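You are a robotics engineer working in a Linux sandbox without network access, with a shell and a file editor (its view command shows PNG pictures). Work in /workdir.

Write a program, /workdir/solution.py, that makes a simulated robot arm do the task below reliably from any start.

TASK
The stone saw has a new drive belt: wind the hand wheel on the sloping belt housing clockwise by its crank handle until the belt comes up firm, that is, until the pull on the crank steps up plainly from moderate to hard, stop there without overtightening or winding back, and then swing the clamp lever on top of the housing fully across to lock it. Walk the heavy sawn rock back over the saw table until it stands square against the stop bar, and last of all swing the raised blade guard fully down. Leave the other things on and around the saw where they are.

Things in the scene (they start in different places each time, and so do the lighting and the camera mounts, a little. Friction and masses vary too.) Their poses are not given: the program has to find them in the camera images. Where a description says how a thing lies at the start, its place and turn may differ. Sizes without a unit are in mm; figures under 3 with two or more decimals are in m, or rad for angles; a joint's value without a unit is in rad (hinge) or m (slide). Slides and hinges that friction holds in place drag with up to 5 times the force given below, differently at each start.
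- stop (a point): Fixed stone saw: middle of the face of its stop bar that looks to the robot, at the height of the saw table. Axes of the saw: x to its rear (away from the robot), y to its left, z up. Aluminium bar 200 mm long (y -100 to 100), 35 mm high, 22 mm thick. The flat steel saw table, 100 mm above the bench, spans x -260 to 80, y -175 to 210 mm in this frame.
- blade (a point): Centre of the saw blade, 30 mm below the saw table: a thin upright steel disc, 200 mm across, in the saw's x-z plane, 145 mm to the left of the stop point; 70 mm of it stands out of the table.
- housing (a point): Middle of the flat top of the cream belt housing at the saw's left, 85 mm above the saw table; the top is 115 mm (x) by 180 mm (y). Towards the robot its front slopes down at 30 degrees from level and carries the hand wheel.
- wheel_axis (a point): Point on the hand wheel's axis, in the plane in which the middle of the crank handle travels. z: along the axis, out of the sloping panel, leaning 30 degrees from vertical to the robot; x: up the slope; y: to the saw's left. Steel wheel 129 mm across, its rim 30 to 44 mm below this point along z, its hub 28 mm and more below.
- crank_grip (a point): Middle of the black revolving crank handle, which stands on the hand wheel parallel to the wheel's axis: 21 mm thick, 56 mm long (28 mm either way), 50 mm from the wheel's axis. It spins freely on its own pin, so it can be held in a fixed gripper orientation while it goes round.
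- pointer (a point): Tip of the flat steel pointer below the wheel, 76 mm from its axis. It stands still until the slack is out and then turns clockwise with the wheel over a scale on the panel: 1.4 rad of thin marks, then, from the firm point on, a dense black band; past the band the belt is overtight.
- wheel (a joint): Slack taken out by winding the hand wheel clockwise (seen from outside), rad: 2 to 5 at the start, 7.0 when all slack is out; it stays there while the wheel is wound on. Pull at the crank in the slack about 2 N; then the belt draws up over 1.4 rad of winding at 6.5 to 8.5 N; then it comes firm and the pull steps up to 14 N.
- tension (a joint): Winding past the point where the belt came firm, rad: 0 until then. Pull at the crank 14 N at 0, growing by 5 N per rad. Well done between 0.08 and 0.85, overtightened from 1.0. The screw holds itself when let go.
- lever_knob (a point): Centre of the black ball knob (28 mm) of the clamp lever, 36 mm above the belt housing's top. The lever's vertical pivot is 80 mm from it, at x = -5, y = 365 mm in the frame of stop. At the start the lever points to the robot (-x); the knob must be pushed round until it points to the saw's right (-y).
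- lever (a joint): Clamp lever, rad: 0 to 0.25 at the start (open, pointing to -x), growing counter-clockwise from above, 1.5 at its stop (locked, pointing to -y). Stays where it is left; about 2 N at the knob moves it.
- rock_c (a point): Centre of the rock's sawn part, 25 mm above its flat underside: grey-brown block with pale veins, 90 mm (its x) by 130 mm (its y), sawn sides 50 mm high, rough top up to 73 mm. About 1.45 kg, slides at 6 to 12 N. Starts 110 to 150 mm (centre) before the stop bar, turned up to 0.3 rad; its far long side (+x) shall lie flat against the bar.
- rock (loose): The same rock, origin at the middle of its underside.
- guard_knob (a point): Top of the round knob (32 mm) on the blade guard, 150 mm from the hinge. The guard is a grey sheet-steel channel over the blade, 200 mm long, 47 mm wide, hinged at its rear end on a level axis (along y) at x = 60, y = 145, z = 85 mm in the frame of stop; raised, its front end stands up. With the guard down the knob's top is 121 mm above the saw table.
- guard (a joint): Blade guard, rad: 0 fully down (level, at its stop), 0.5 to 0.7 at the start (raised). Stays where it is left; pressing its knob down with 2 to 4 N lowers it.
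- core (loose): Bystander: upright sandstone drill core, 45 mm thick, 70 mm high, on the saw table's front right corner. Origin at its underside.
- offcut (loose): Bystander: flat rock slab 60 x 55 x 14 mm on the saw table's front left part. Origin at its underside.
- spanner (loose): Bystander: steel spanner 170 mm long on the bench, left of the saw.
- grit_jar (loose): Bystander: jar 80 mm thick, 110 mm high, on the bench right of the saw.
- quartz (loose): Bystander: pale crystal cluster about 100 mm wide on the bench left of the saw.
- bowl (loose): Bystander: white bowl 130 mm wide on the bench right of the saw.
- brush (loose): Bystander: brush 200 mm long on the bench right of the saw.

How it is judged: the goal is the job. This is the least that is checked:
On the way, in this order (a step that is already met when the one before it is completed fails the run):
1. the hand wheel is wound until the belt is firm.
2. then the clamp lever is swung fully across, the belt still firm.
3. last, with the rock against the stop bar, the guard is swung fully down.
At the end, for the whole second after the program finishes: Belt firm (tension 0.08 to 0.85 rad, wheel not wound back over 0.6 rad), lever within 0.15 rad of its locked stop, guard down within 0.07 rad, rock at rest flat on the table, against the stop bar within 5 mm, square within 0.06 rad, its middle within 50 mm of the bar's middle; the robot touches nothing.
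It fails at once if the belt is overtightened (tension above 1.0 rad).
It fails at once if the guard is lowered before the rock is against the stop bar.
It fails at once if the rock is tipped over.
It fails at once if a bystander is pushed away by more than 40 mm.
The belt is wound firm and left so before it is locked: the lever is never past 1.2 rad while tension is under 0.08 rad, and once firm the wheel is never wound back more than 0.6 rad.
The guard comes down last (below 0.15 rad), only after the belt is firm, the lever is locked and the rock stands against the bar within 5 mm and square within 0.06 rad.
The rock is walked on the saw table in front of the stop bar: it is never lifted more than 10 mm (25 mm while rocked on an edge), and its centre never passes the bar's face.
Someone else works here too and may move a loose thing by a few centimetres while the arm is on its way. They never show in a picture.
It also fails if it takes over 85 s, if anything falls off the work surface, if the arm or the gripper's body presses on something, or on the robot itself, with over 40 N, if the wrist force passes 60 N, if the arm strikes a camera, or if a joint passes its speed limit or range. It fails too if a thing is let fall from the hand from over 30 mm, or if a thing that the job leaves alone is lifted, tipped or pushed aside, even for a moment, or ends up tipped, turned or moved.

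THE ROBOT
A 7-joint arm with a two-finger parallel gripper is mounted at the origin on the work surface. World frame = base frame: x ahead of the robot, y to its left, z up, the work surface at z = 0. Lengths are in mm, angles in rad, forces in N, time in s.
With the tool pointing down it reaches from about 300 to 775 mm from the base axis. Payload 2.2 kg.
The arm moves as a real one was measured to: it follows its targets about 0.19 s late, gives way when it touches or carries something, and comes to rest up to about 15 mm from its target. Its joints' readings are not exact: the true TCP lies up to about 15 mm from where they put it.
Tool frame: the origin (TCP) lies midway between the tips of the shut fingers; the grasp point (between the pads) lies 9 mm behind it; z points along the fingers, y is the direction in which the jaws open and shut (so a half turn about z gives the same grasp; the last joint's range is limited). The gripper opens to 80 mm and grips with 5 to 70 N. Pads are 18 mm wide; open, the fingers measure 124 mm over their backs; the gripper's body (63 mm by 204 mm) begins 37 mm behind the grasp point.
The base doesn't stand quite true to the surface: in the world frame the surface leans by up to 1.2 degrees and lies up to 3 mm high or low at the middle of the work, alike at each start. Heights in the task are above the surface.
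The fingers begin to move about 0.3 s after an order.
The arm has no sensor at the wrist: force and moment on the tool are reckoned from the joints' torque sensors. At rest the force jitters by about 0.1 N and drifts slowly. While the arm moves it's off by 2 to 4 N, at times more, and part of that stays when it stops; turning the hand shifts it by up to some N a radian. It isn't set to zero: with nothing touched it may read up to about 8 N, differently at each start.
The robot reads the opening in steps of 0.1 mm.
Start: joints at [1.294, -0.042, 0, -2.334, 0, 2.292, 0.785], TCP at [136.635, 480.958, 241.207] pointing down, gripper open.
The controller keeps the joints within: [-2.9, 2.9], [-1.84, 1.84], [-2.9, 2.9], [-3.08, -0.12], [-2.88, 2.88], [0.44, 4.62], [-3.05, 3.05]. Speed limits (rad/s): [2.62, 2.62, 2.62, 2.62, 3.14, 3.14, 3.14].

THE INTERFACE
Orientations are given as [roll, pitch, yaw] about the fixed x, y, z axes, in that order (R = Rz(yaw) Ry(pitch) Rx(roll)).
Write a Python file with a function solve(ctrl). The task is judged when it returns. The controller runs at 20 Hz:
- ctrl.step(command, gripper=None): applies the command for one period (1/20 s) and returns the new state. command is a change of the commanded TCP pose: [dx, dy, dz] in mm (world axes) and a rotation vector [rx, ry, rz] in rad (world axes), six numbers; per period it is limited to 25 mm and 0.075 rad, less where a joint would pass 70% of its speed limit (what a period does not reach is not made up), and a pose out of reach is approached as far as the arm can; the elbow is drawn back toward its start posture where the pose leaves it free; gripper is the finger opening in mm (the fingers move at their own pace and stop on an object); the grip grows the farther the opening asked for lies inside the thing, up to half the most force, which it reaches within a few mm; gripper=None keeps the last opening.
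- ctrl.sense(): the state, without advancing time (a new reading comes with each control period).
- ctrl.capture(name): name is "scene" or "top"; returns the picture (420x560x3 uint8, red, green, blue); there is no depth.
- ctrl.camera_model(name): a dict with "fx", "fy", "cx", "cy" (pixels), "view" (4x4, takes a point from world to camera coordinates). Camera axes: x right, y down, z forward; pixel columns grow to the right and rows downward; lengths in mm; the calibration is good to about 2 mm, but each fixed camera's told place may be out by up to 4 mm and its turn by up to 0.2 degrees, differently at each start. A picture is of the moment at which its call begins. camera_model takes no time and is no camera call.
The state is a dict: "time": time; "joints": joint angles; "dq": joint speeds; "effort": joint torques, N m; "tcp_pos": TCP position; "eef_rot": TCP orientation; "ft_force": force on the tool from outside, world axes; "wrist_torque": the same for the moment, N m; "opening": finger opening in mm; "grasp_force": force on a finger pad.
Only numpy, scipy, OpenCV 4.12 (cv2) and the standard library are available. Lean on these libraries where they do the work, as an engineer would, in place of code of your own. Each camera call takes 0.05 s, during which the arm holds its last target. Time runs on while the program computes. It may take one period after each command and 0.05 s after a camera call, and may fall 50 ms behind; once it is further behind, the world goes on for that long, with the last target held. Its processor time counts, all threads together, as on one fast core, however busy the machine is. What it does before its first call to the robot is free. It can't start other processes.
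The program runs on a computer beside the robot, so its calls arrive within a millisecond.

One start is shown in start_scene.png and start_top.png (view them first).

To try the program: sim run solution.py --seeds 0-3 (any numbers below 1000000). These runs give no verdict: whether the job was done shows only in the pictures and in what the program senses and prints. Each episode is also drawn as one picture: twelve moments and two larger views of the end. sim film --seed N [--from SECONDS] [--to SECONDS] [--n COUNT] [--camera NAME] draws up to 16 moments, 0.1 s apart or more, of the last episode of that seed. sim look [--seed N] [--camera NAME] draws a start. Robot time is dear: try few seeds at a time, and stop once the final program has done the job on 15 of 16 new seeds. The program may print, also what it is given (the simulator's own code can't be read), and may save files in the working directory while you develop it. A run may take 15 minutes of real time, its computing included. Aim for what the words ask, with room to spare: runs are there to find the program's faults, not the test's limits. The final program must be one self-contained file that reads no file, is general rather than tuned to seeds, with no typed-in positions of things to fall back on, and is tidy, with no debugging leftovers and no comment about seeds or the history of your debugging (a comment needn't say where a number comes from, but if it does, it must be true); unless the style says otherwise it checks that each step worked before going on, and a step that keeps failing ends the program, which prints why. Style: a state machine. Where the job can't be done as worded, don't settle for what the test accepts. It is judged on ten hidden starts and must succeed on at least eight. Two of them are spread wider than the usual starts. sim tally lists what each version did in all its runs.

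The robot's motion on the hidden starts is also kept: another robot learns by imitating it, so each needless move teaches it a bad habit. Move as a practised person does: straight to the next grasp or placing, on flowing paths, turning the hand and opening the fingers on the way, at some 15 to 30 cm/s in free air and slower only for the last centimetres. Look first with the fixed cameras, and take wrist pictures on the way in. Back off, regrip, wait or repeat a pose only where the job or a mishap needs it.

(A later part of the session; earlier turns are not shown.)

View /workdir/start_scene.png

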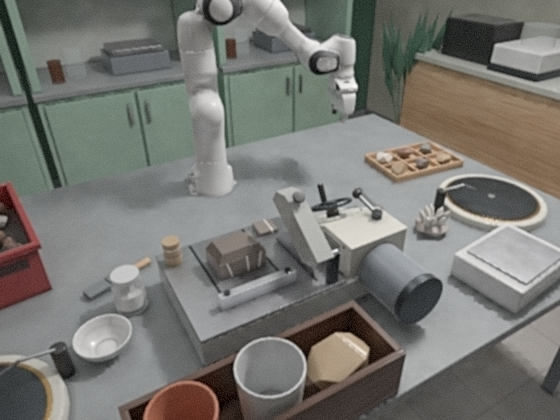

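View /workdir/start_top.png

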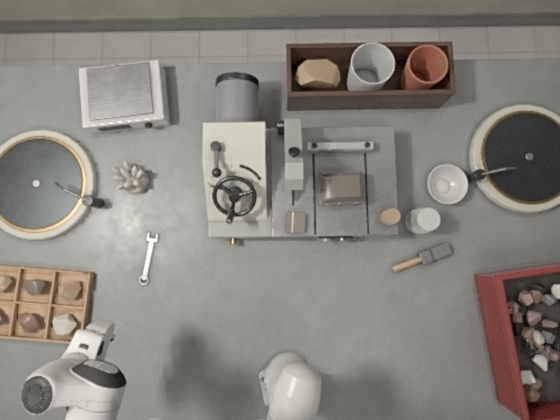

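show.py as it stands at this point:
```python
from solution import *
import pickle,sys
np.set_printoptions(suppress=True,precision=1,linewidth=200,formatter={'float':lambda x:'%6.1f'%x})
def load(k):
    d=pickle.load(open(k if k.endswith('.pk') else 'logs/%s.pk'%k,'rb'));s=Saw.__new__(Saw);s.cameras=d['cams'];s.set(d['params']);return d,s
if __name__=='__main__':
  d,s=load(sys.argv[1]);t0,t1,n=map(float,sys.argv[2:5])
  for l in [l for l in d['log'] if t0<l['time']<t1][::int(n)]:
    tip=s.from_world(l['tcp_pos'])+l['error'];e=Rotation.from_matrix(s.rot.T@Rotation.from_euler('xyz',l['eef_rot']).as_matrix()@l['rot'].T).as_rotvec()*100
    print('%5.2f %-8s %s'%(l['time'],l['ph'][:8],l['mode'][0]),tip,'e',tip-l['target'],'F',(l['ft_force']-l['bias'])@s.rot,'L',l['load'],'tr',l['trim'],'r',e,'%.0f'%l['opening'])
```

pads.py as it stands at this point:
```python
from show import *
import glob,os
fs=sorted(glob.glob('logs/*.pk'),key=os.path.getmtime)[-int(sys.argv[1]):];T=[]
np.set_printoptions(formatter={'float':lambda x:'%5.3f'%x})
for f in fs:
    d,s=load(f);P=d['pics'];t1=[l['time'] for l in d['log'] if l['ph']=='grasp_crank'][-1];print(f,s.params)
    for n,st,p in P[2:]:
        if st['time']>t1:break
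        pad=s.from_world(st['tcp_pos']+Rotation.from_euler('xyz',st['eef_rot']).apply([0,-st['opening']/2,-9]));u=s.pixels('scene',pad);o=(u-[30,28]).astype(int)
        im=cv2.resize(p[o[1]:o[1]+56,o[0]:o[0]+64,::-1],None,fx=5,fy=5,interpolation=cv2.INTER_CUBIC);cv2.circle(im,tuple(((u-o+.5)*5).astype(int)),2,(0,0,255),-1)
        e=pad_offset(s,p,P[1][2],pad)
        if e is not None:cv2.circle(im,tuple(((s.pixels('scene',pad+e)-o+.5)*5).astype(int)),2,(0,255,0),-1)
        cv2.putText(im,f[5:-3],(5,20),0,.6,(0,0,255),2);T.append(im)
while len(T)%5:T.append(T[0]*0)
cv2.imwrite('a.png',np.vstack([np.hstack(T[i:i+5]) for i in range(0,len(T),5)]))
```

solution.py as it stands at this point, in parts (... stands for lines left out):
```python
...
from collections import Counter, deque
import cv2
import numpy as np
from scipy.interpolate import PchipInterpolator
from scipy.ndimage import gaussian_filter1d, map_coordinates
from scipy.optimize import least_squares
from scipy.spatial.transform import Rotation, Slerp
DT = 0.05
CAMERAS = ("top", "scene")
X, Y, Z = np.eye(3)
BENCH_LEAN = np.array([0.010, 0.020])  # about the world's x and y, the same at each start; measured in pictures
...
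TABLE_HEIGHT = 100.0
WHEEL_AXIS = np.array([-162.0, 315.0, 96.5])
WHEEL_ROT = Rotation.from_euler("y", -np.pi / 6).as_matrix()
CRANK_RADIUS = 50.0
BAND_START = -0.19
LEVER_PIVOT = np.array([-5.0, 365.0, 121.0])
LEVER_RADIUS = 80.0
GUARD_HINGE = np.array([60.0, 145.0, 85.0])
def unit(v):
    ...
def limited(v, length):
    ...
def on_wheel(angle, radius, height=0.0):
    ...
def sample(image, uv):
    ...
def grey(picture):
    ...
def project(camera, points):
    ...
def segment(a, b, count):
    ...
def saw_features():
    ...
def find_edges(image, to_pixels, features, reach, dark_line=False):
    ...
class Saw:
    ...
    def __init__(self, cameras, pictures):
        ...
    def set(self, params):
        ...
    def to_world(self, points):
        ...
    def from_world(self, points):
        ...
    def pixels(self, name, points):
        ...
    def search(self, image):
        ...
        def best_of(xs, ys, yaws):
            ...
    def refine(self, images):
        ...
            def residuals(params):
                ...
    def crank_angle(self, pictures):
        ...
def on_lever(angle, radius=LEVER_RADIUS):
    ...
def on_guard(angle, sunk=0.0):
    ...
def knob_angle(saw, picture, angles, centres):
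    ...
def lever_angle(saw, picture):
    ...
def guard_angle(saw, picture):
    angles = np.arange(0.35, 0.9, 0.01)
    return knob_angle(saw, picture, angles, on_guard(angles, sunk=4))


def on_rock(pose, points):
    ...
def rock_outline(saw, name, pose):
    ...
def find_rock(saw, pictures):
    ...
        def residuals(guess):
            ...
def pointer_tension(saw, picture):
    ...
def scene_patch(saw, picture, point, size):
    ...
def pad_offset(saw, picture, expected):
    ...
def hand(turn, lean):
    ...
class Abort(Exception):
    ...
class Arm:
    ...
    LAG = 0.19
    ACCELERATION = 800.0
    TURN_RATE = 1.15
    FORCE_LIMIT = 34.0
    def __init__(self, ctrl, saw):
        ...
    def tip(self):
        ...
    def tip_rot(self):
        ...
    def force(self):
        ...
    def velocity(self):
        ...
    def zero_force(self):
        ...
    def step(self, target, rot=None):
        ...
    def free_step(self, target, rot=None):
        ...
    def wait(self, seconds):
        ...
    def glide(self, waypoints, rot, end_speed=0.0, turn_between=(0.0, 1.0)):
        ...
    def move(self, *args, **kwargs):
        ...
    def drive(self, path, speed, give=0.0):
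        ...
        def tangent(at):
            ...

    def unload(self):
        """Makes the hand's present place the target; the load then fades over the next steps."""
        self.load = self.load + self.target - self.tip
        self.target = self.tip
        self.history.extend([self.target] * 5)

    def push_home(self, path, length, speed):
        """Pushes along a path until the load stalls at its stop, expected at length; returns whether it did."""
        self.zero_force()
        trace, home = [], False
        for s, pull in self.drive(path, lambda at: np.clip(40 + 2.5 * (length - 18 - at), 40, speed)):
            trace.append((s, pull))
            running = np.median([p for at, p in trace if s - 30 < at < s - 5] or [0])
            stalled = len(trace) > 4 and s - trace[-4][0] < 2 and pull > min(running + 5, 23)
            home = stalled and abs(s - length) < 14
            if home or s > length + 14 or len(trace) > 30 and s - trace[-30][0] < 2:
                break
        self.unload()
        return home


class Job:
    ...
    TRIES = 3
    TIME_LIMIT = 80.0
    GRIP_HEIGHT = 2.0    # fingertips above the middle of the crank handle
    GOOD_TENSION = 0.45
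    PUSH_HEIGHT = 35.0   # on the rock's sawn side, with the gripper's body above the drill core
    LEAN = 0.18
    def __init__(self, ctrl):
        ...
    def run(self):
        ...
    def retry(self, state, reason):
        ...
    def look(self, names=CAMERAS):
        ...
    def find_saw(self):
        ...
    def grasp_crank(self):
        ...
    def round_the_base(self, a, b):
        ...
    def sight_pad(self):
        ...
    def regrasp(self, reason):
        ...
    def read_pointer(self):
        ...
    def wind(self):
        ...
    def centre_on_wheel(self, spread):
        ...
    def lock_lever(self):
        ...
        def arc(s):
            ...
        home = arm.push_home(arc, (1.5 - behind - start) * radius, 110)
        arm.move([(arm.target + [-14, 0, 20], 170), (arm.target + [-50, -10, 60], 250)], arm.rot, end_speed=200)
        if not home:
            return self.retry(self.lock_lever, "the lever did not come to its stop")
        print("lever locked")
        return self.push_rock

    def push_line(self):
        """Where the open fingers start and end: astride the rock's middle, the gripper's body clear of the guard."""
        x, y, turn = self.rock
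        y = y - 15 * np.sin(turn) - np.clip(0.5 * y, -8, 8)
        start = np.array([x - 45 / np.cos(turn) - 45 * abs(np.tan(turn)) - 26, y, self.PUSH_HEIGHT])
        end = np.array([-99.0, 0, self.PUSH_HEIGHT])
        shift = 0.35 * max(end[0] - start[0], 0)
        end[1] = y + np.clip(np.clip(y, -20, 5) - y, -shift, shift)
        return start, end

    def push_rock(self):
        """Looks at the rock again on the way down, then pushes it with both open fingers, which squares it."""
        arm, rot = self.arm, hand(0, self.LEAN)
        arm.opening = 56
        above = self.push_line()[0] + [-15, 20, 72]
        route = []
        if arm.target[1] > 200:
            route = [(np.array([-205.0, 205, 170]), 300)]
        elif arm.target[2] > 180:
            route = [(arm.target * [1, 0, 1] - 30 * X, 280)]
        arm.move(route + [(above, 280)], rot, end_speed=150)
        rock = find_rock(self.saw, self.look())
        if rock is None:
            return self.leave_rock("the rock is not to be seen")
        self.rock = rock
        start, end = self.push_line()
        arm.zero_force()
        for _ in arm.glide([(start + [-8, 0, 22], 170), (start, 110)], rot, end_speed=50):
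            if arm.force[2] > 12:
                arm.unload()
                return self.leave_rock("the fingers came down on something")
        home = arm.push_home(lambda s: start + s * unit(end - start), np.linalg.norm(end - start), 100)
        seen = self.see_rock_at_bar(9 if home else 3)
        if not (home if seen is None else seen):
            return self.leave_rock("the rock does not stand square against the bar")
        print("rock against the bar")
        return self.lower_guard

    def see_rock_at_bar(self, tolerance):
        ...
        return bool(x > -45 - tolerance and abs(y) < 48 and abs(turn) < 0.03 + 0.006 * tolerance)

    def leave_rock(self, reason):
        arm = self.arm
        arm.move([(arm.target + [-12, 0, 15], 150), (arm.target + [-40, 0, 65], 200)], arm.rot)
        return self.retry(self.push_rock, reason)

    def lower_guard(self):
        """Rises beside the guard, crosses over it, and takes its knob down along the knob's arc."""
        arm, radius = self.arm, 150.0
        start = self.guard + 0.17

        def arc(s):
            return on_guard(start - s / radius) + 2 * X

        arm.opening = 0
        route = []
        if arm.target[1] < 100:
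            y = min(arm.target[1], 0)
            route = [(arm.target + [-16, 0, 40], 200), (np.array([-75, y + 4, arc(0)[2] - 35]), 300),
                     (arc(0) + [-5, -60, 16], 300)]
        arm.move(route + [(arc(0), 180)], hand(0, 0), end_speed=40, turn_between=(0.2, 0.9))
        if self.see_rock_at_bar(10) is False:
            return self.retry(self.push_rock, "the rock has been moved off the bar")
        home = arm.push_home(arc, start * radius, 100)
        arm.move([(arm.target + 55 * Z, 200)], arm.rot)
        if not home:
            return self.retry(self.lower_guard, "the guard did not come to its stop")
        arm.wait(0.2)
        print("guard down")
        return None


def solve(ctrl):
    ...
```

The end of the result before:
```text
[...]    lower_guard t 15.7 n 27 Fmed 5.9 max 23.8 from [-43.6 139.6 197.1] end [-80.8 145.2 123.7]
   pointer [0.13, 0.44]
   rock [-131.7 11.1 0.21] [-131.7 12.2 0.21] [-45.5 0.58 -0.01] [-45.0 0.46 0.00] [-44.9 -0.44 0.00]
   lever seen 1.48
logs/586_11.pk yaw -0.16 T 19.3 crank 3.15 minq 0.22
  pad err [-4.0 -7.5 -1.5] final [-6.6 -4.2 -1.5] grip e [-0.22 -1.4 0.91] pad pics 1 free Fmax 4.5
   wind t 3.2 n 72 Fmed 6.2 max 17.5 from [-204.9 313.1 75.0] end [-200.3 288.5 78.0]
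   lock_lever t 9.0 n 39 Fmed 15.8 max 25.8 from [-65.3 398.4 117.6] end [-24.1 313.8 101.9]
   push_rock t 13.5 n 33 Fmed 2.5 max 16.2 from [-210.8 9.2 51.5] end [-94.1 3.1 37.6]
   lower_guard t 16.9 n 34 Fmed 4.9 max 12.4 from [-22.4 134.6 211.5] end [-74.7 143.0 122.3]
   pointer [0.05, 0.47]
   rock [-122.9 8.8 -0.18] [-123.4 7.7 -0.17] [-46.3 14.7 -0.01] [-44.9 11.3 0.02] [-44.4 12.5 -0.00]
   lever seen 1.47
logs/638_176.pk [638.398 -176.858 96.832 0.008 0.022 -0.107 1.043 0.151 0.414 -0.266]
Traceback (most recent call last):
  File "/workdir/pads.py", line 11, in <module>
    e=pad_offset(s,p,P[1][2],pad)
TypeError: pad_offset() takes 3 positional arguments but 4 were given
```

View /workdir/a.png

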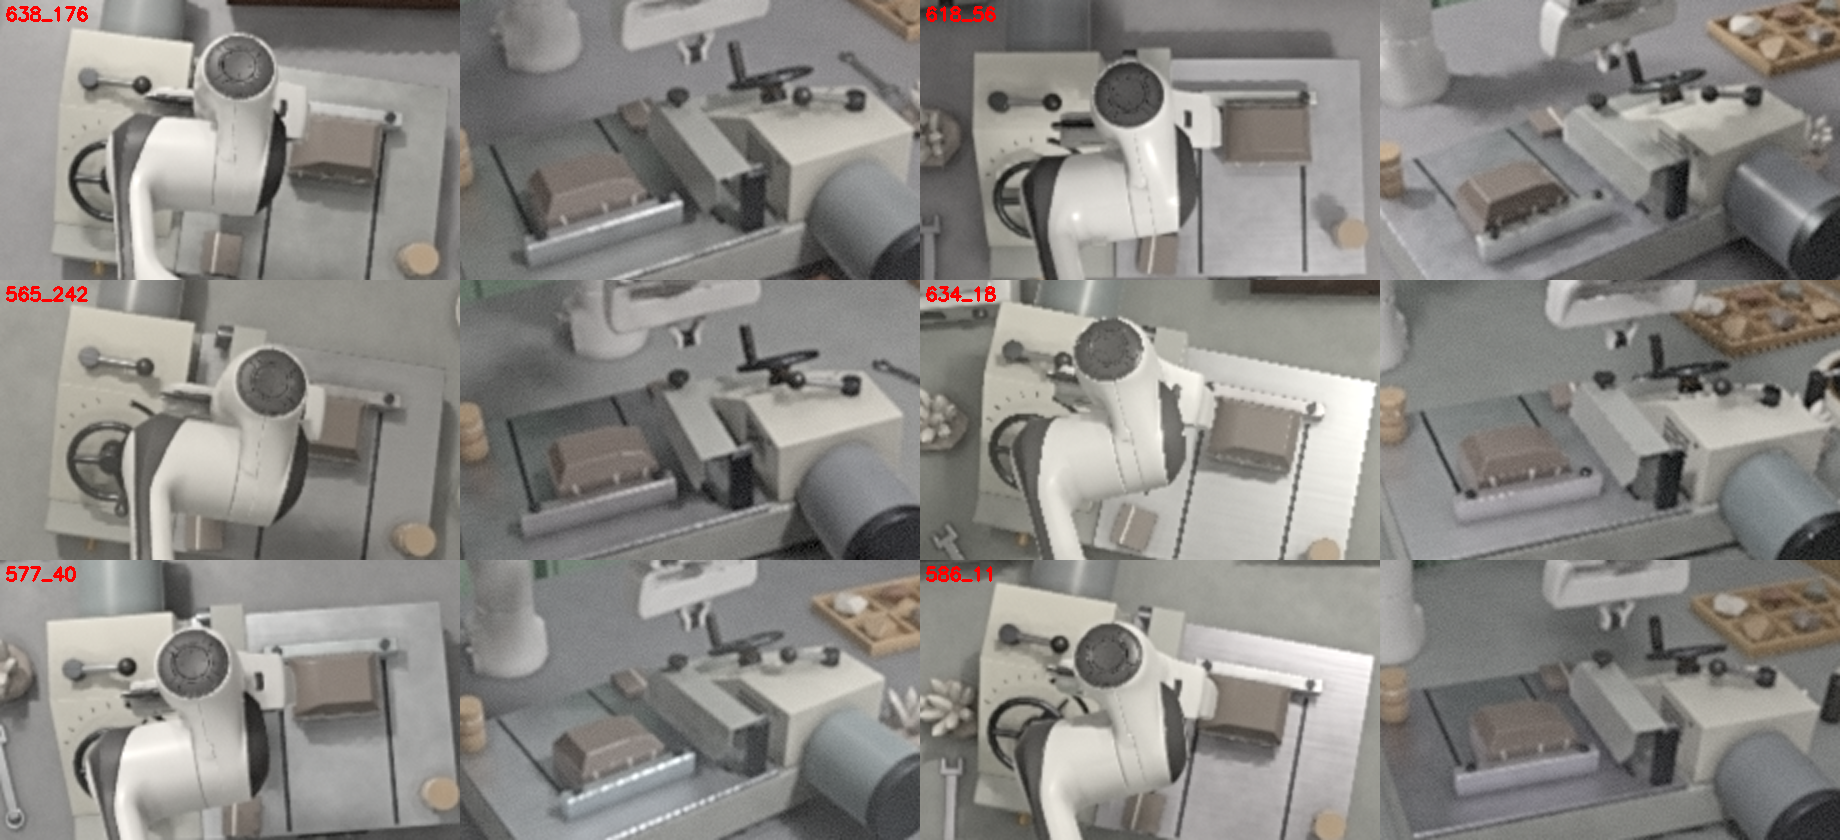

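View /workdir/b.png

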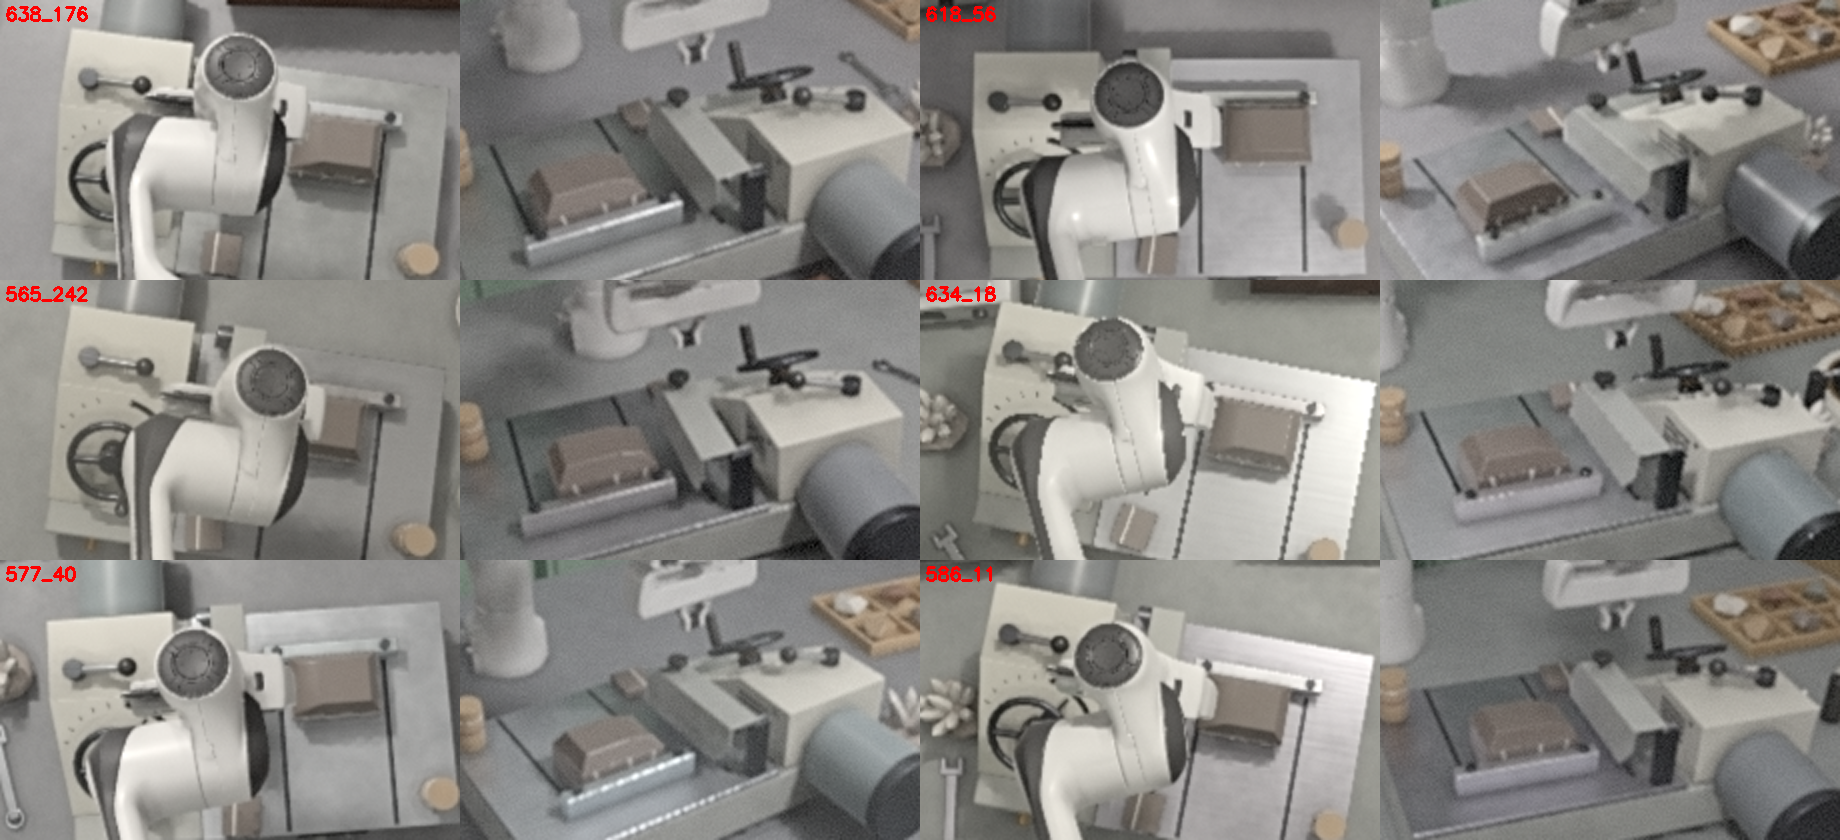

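```bash
cd /workdir; sed -i 's/p,P\[1\]\[2\],pad)/p,pad)/' pads.py; cat > t8.py <<'E'
from show import *
import glob,os
T=[]
for f in sorted(glob.glob('logs/*.pk'),key=os.path.getmtime)[2:]:
    d,s=load(f);P=d['pics'];L=[l for l in d['log'] if l['ph']=='lower_guard' and l['mode']=='drive']
    if not L:continue
    o=[]
    for l in L:
        t=s.from_world(l['tcp_pos'])+l['error']-GUARD_HINGE-2*X;o.append((np.arctan2(t[2],-t[0])-.2424,((l['ft_force']-l['bias'])@s.rot)[2]))
    c=[a for a,F in o if F>2.5][0];a=np.arange(.3,.9,.01)
    print(f,'seen %.2f'%guard_angle(s,P[0][2]),'scene %.2f'%a[sample(-cv2.GaussianBlur(grey(P[1][2]),(0,0),3),s.pixels('scene',on_guard(a,4))).argmax()],'start %.2f contact %.2f'%(o[0][0],c),'lever %.2f'%lever_angle(s,P[0][2]))
    T.append(np.clip(128+2*(P[-2][2].astype(int)-P[0][2]),0,255).astype(np.uint8)[60:330,80:520,::-1])
T=T[-16:];cv2.imwrite('a.png',np.vstack([np.hstack(T[i:i+4]) for i in range(0,16,4)]))
E
python3 t8.py; sim tally
```

View /workdir/a.png

```text
logs/646_28.pk seen 0.57 scene 0.54 start 0.73 contact 0.62 lever 0.11
logs/687_177.pk seen 0.58 scene 0.90 start 0.74 contact 0.65 lever 0.18
logs/667_142.pk seen 0.53 scene 0.52 start 0.72 contact 0.57 lever 0.19
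logs/601_110.pk seen 0.61 scene 0.56 start 0.77 contact 0.66 lever 0.25
logs/623_80.pk seen 0.51 scene 0.49 start 0.67 contact 0.55 lever 0.03
logs/608_20.pk seen 0.58 scene 0.82 start 0.73 contact 0.67 lever 0.03
logs/601_71.pk seen 0.50 scene 0.36 start 0.66 contact 0.56 lever 0.13
logs/591_24.pk seen 0.63 scene 0.71 start 0.79 contact 0.71 lever 0.10
logs/661_186.pk seen 0.65 scene 0.69 start 0.83 contact 0.75 lever 0.10
logs/656_132.pk seen 0.59 scene 0.58 start 0.75 contact 0.66 lever 0.14
logs/638_176.pk seen 0.60 scene 0.53 start 0.76 contact 0.69 lever 0.26
logs/618_56.pk seen 0.47 scene 0.49 start 0.63 contact 0.53 lever 0.18
logs/565_242.pk seen 0.50 scene 0.50 start 0.67 contact 0.57 lever 0.06
logs/634_18.pk seen 0.50 scene 0.58 start 0.66 contact 0.59 lever 0.08
logs/577_40.pk seen 0.41 scene 0.48 start 0.57 contact 0.55 lever 0.12
logs/586_11.pk seen 0.58 scene 0.68 start 0.74 contact 0.68 lever 0.12
version 1, grab.py: 12 runs, on seeds 0-11; peak wrist force 0 N, highest fall 0 mm, largest shift of a thing to be left alone 0 mm
version 2, e1.py: 3 runs, on seeds 0-2; peak wrist force 1 N, highest fall 0 mm, largest shift of a thing to be left alone 0 mm
version 3, e2.py: 4 runs, on seeds 0-3; peak wrist force 33 N, highest fall 0 mm, largest shift of a thing to be left alone 0 mm
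version 4, dev.py: 2 runs, on seeds 0-1; peak wrist force 26 N, highest fall 0 mm, largest shift of a thing to be left alone 0 mm
version 5, dev.py: 6 runs, on seeds 2-7; peak wrist force 27 N, highest fall 0 mm, largest shift of a thing to be left alone 0 mm
version 6, dev.py: 6 runs, on seeds 12-17; peak wrist force 25 N, highest fall 0 mm, largest shift of a thing to be left alone 0 mm
version 7, dev.py: 6 runs, on seeds 7,15,20-23; peak wrist force 24 N, highest fall 0 mm, largest shift of a thing to be left alone 0 mm
The program as it stands hasn't run.
```

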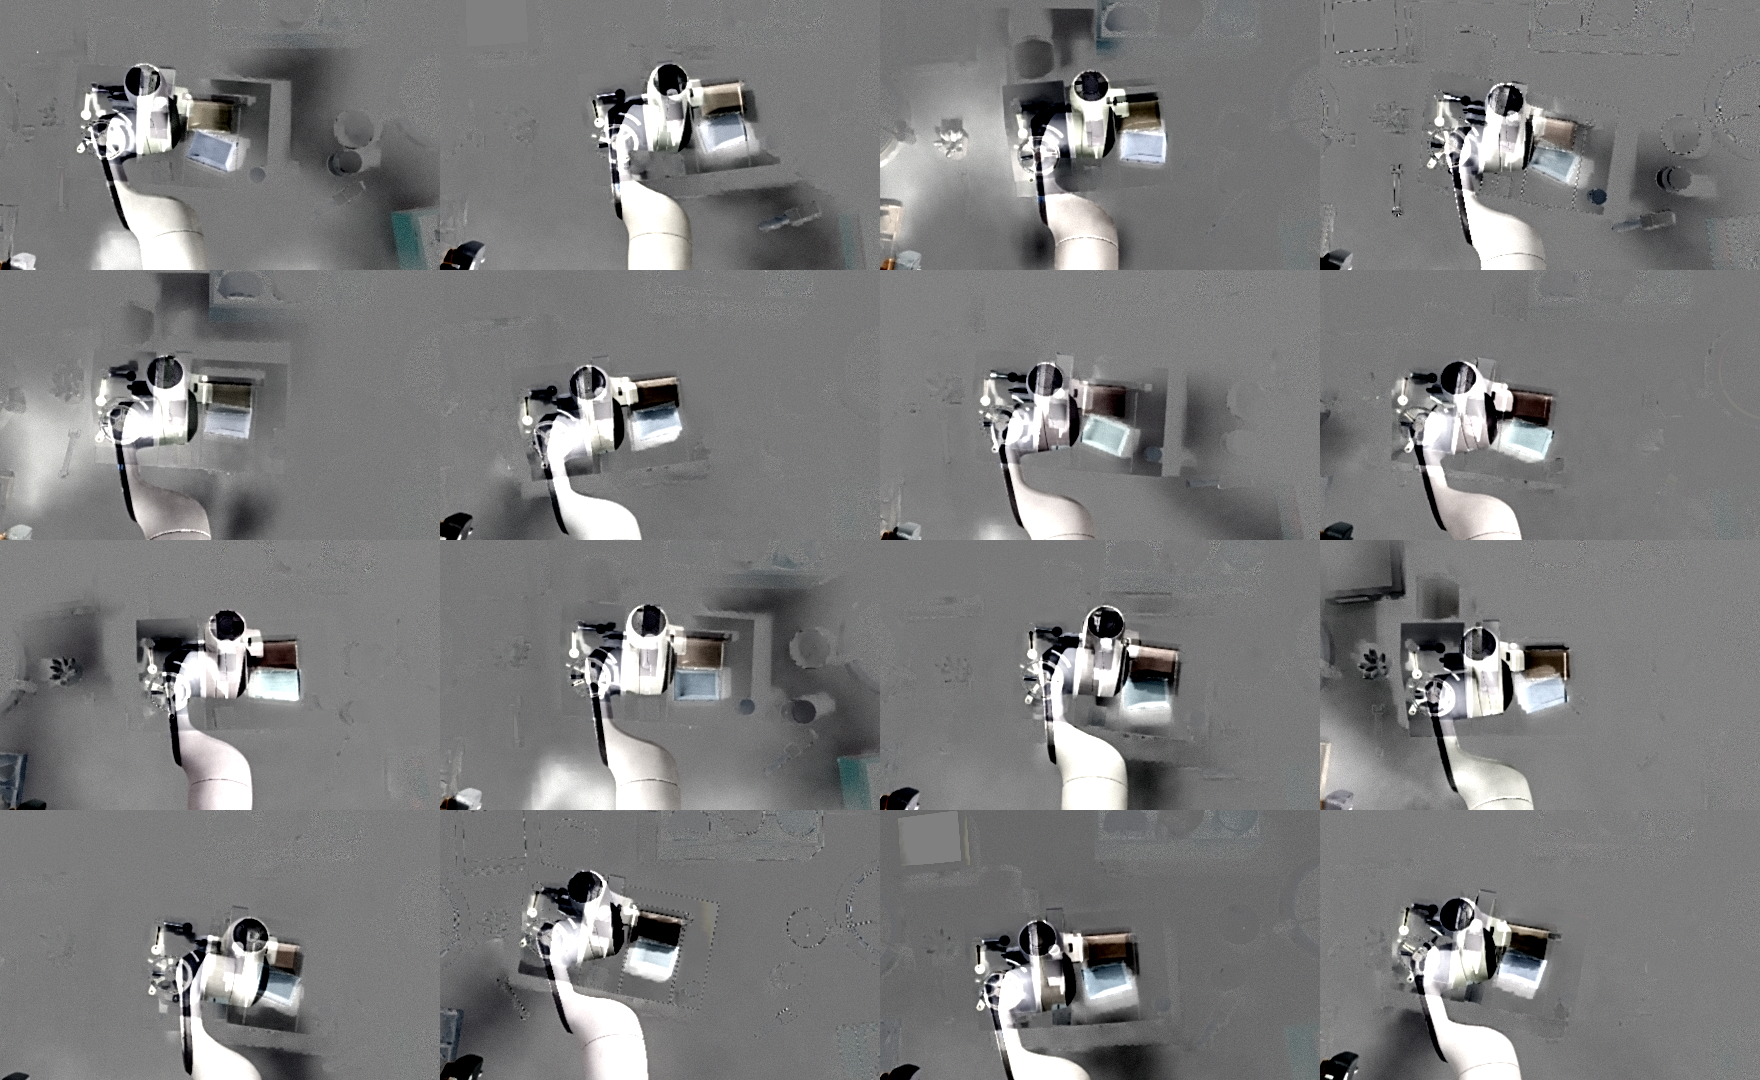

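```bash
cd /workdir; python3 - <<'E'
s=open('solution.py').read()
def rep(a,b):
    global s
    assert s.count(a)==1,a
    s=s.replace(a,b)
def between(a,b,new):
    global s
    i=s.index(a);j=s.index(b,i);s=s[:i]+new+s[j:]
rep("np.arange(0.35, 0.9, 0.01)","np.arange(0.48, 0.9, 0.01)");rep("sunk=4)","sunk=9)");rep("self.guard + 0.17","self.guard + 0.19")
rep("def push_home(self, path, length, speed):","def push_home(self, path, length, speed, press=5):")
rep("min(running + 5, 23)","min(running + press, 23)")
rep('''"""Pushes along a path until the load stalls at its stop, expected at length; returns whether it did."""''','''"""Pushes along a path until the load stalls and takes press more force; returns whether that was at length."""''')
rep("np.linalg.norm(end - start), 100)","np.linalg.norm(end - start), 100, press=10)")
between("    def push_line","    def push_rock",'''    def push_line(self):
        """Where the open fingers start and end: astride the rock's middle, steering it to the bar's middle."""
        x, y, turn = self.rock
        y = y - 15 * np.sin(turn) - np.clip(0.5 * y, -8, 8)
        # Far right, the gripper's body passes over the drill core and is held higher; far left, it would meet the guard.
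        height = self.PUSH_HEIGHT + np.clip(-y - 8, 0, 6)
        touch = np.array([x - 54, y, height])
        slope = np.clip((np.clip(y, -15, 5) - y) / max(-99 - touch[0], 20), -0.35, 0.35)
        course = np.array([1, slope, 0])
        return touch - (17 + 50 * abs(np.tan(turn))) * course, touch + (-99 - touch[0]) * course

''')
open('solution.py','w').write(s)
E
cat > fault.py <<'E'

_pr=Job.push_rock;_fs=Job.find_saw
def find_saw(self):
    r=_fs(self);self.mode={687:'left',601:'right',646:'late',667:'miss'}[int(self.saw.origin[0])];print('MODE',self.mode)
    if self.mode=='miss':self.crank+=.6
    return r
def push_rock(self):
    a=self.arm
    if self.mode in('left','right'):
        k=1 if self.mode=='left' else -1;self.mode='';x,y,t=self.rock;R=hand(np.pi/2,0);p=np.array([x,y-k*(88 if k>0 else 84),36]);x0=np.array([-240,p[1],150])
        a.move([(np.array([-215.,205,170]),250),(x0,250)],R)
        if k>0:a.move([(p+[0,0,80],200),(p,100)],R)
        else:a.move([(p+[-70,0,0],150),(p,80)],R)
        for s,f in a.drive(lambda s:p+s*k*Y,lambda s:50):
            if s>(58 if k>0 else 42):break
        a.unload();a.move([(a.target+[0,-k*8,10],100),(a.target+[-60,-k*8,70],200),(np.array([-230,30,130]),200)],R);a.move([(np.array([-230,100,150]),200)],hand(.3,.18))
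    if self.mode=='late':
        self.mode='';global find_rock;f=find_rock
        def once(*q):
            global find_rock;find_rock=f;return f(*q)+[0,-30,0]
        find_rock=once
    return _pr(self)
Job.push_rock=push_rock;Job.find_saw=find_saw
E
cat solution.py fault.py tail.py > devf.py; sim run devf.py --seeds 2-5 | grep -v drawn; python3 rep.py 4; sim tally | tail -2
```

View /workdir/a.png

```text
seed 2: stopped at 13.53 s: the arm or the gripper's body pressed on something with over 40 N (gripper body/arm wrist3 on guard_c4) (13.53 s, 0.15 s of it while the program computed)
  peaks (forces smoothed over 0.04 s; joint_speed as a share of its limit): {'wrist_N': 51.61, 'joint_speed': 0.4}
  printed:
    MODE right
    belt firm, pointer at 0.45 rad
    lever locked
seed 3: stopped at 0.37 s: the program stopped with an error, or used up its computing time (0.37 s, 0.17 s of it while the program computed)
  peaks (forces smoothed over 0.04 s; joint_speed as a share of its limit): {'wrist_N': 0.04, 'joint_speed': 0.0}
  printed:
    Traceback (most recent call last):
      File "/workdir/devf.py", line 750, in solve
        try: j.run()
             ~~~~~^^
      File "/workdir/devf.py", line 478, in run
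        state = state()
      File "/workdir/devf.py", line 714, in find_saw
        r=_fs(self);self.mode={687:'left',601:'right',646:'late',667:'miss'}[int(self.saw.origin[0])];print('MODE',self.mode)
                              ~~~~~~~~~~~~~~~~~~~~~~~~~~~~~~~~~~~~~~~~~~~~~~^^^^^^^^^^^^^^^^^^^^^^^^^
    KeyError: 688
    log 688_177 yaw 0.15 q 0.89 err [0. 0. 0.]
seed 4: stopped at 0.33 s: the program stopped with an error, or used up its computing time (0.33 s, 0.12 s of it while the program computed)
  peaks (forces smoothed over 0.04 s; joint_speed as a share of its limit): {'wrist_N': 0.04, 'joint_speed': 0.0}
  printed:
    Traceback (most recent call last):
      File "/workdir/devf.py", line 750, in solve
        try: j.run()
             ~~~~~^^
      File "/workdir/devf.py", line 478, in run
        state = state()
      File "/workdir/devf.py", line 714, in find_saw
        r=_fs(self);self.mode={687:'left',601:'right',646:'late',667:'miss'}[int(self.saw.origin[0])];print('MODE',self.mode)
                              ~~~~~~~~~~~~~~~~~~~~~~~~~~~~~~~~~~~~~~~~~~~~~~^^^^^^^^^^^^^^^^^^^^^^^^^
    KeyError: 668
    log 668_142 yaw 0.1 q 0.89 err [0. 0. 0.]
seed 5: ran (20.62 s, 0.22 s of it while the program computed)
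  peaks (forces smoothed over 0.04 s; joint_speed as a share of its limit): {'wrist_N': 17.51, 'joint_speed': 0.49}
  printed:
    MODE late
    belt firm, pointer at 0.47 rad
    lever locked
    rock against the bar
    guard down
    log 646_28 yaw -0.09 q 0.89 err [-7.2 -7.  -7.6]
4 run
logs/586_11.pk yaw -0.16 T 19.3 crank 3.15 minq 0.22
  pad err [-4.0 -7.5 -1.5] final [-6.6 -4.2 -1.5] grip e [-0.22 -1.4 0.91] pad pics 1 free Fmax 4.5
   wind t 3.2 n 72 Fmed 6.2 max 17.5 from [-204.9 313.1 75.0] end [-200.3 288.5 78.0]
   lock_lever t 9.0 n 39 Fmed 15.8 max 25.8 from [-65.3 398.4 117.6] end [-24.1 313.8 101.9]
   push_rock t 13.5 n 33 Fmed 2.5 max 16.2 from [-210.8 9.2 51.5] end [-94.1 3.1 37.6]
   lower_guard t 16.9 n 34 Fmed 4.9 max 12.4 from [-22.4 134.6 211.5] end [-74.7 143.0 122.3]
   pointer [0.05, 0.47]
   rock [-122.9 8.8 -0.18] [-123.4 7.7 -0.17] [-46.3 14.7 -0.01] [-44.9 11.3 0.02] [-44.4 12.5 -0.00]
   lever seen 1.47
version 8, devf.py: 4 runs, on seeds 2-5; peak wrist force 52 N, highest fall 0 mm, largest shift of a thing to be left alone 0 mm
The program as it stands hasn't run.
Traceback (most recent call last):
  File "/workdir/rep.py", line 7, in <module>
    print(f,'yaw %.2f'%s.params[5],'T %.1f'%L[-1]['time'],'crank %.2f'%s.crank_angle({n:p for n,_,p in P[:2]}),'minq',np.min([np.minimum(l['joints']-[-2.9,-1.84,-2.9,-3.08,-2.88,.44,-3.05],[2.9,1.84,2.9,-.12,2.88,4.62,3.05]-l['joints']) for l in L],0).min().round(2))
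                                            ~^^^^
IndexError: list index out of range
```

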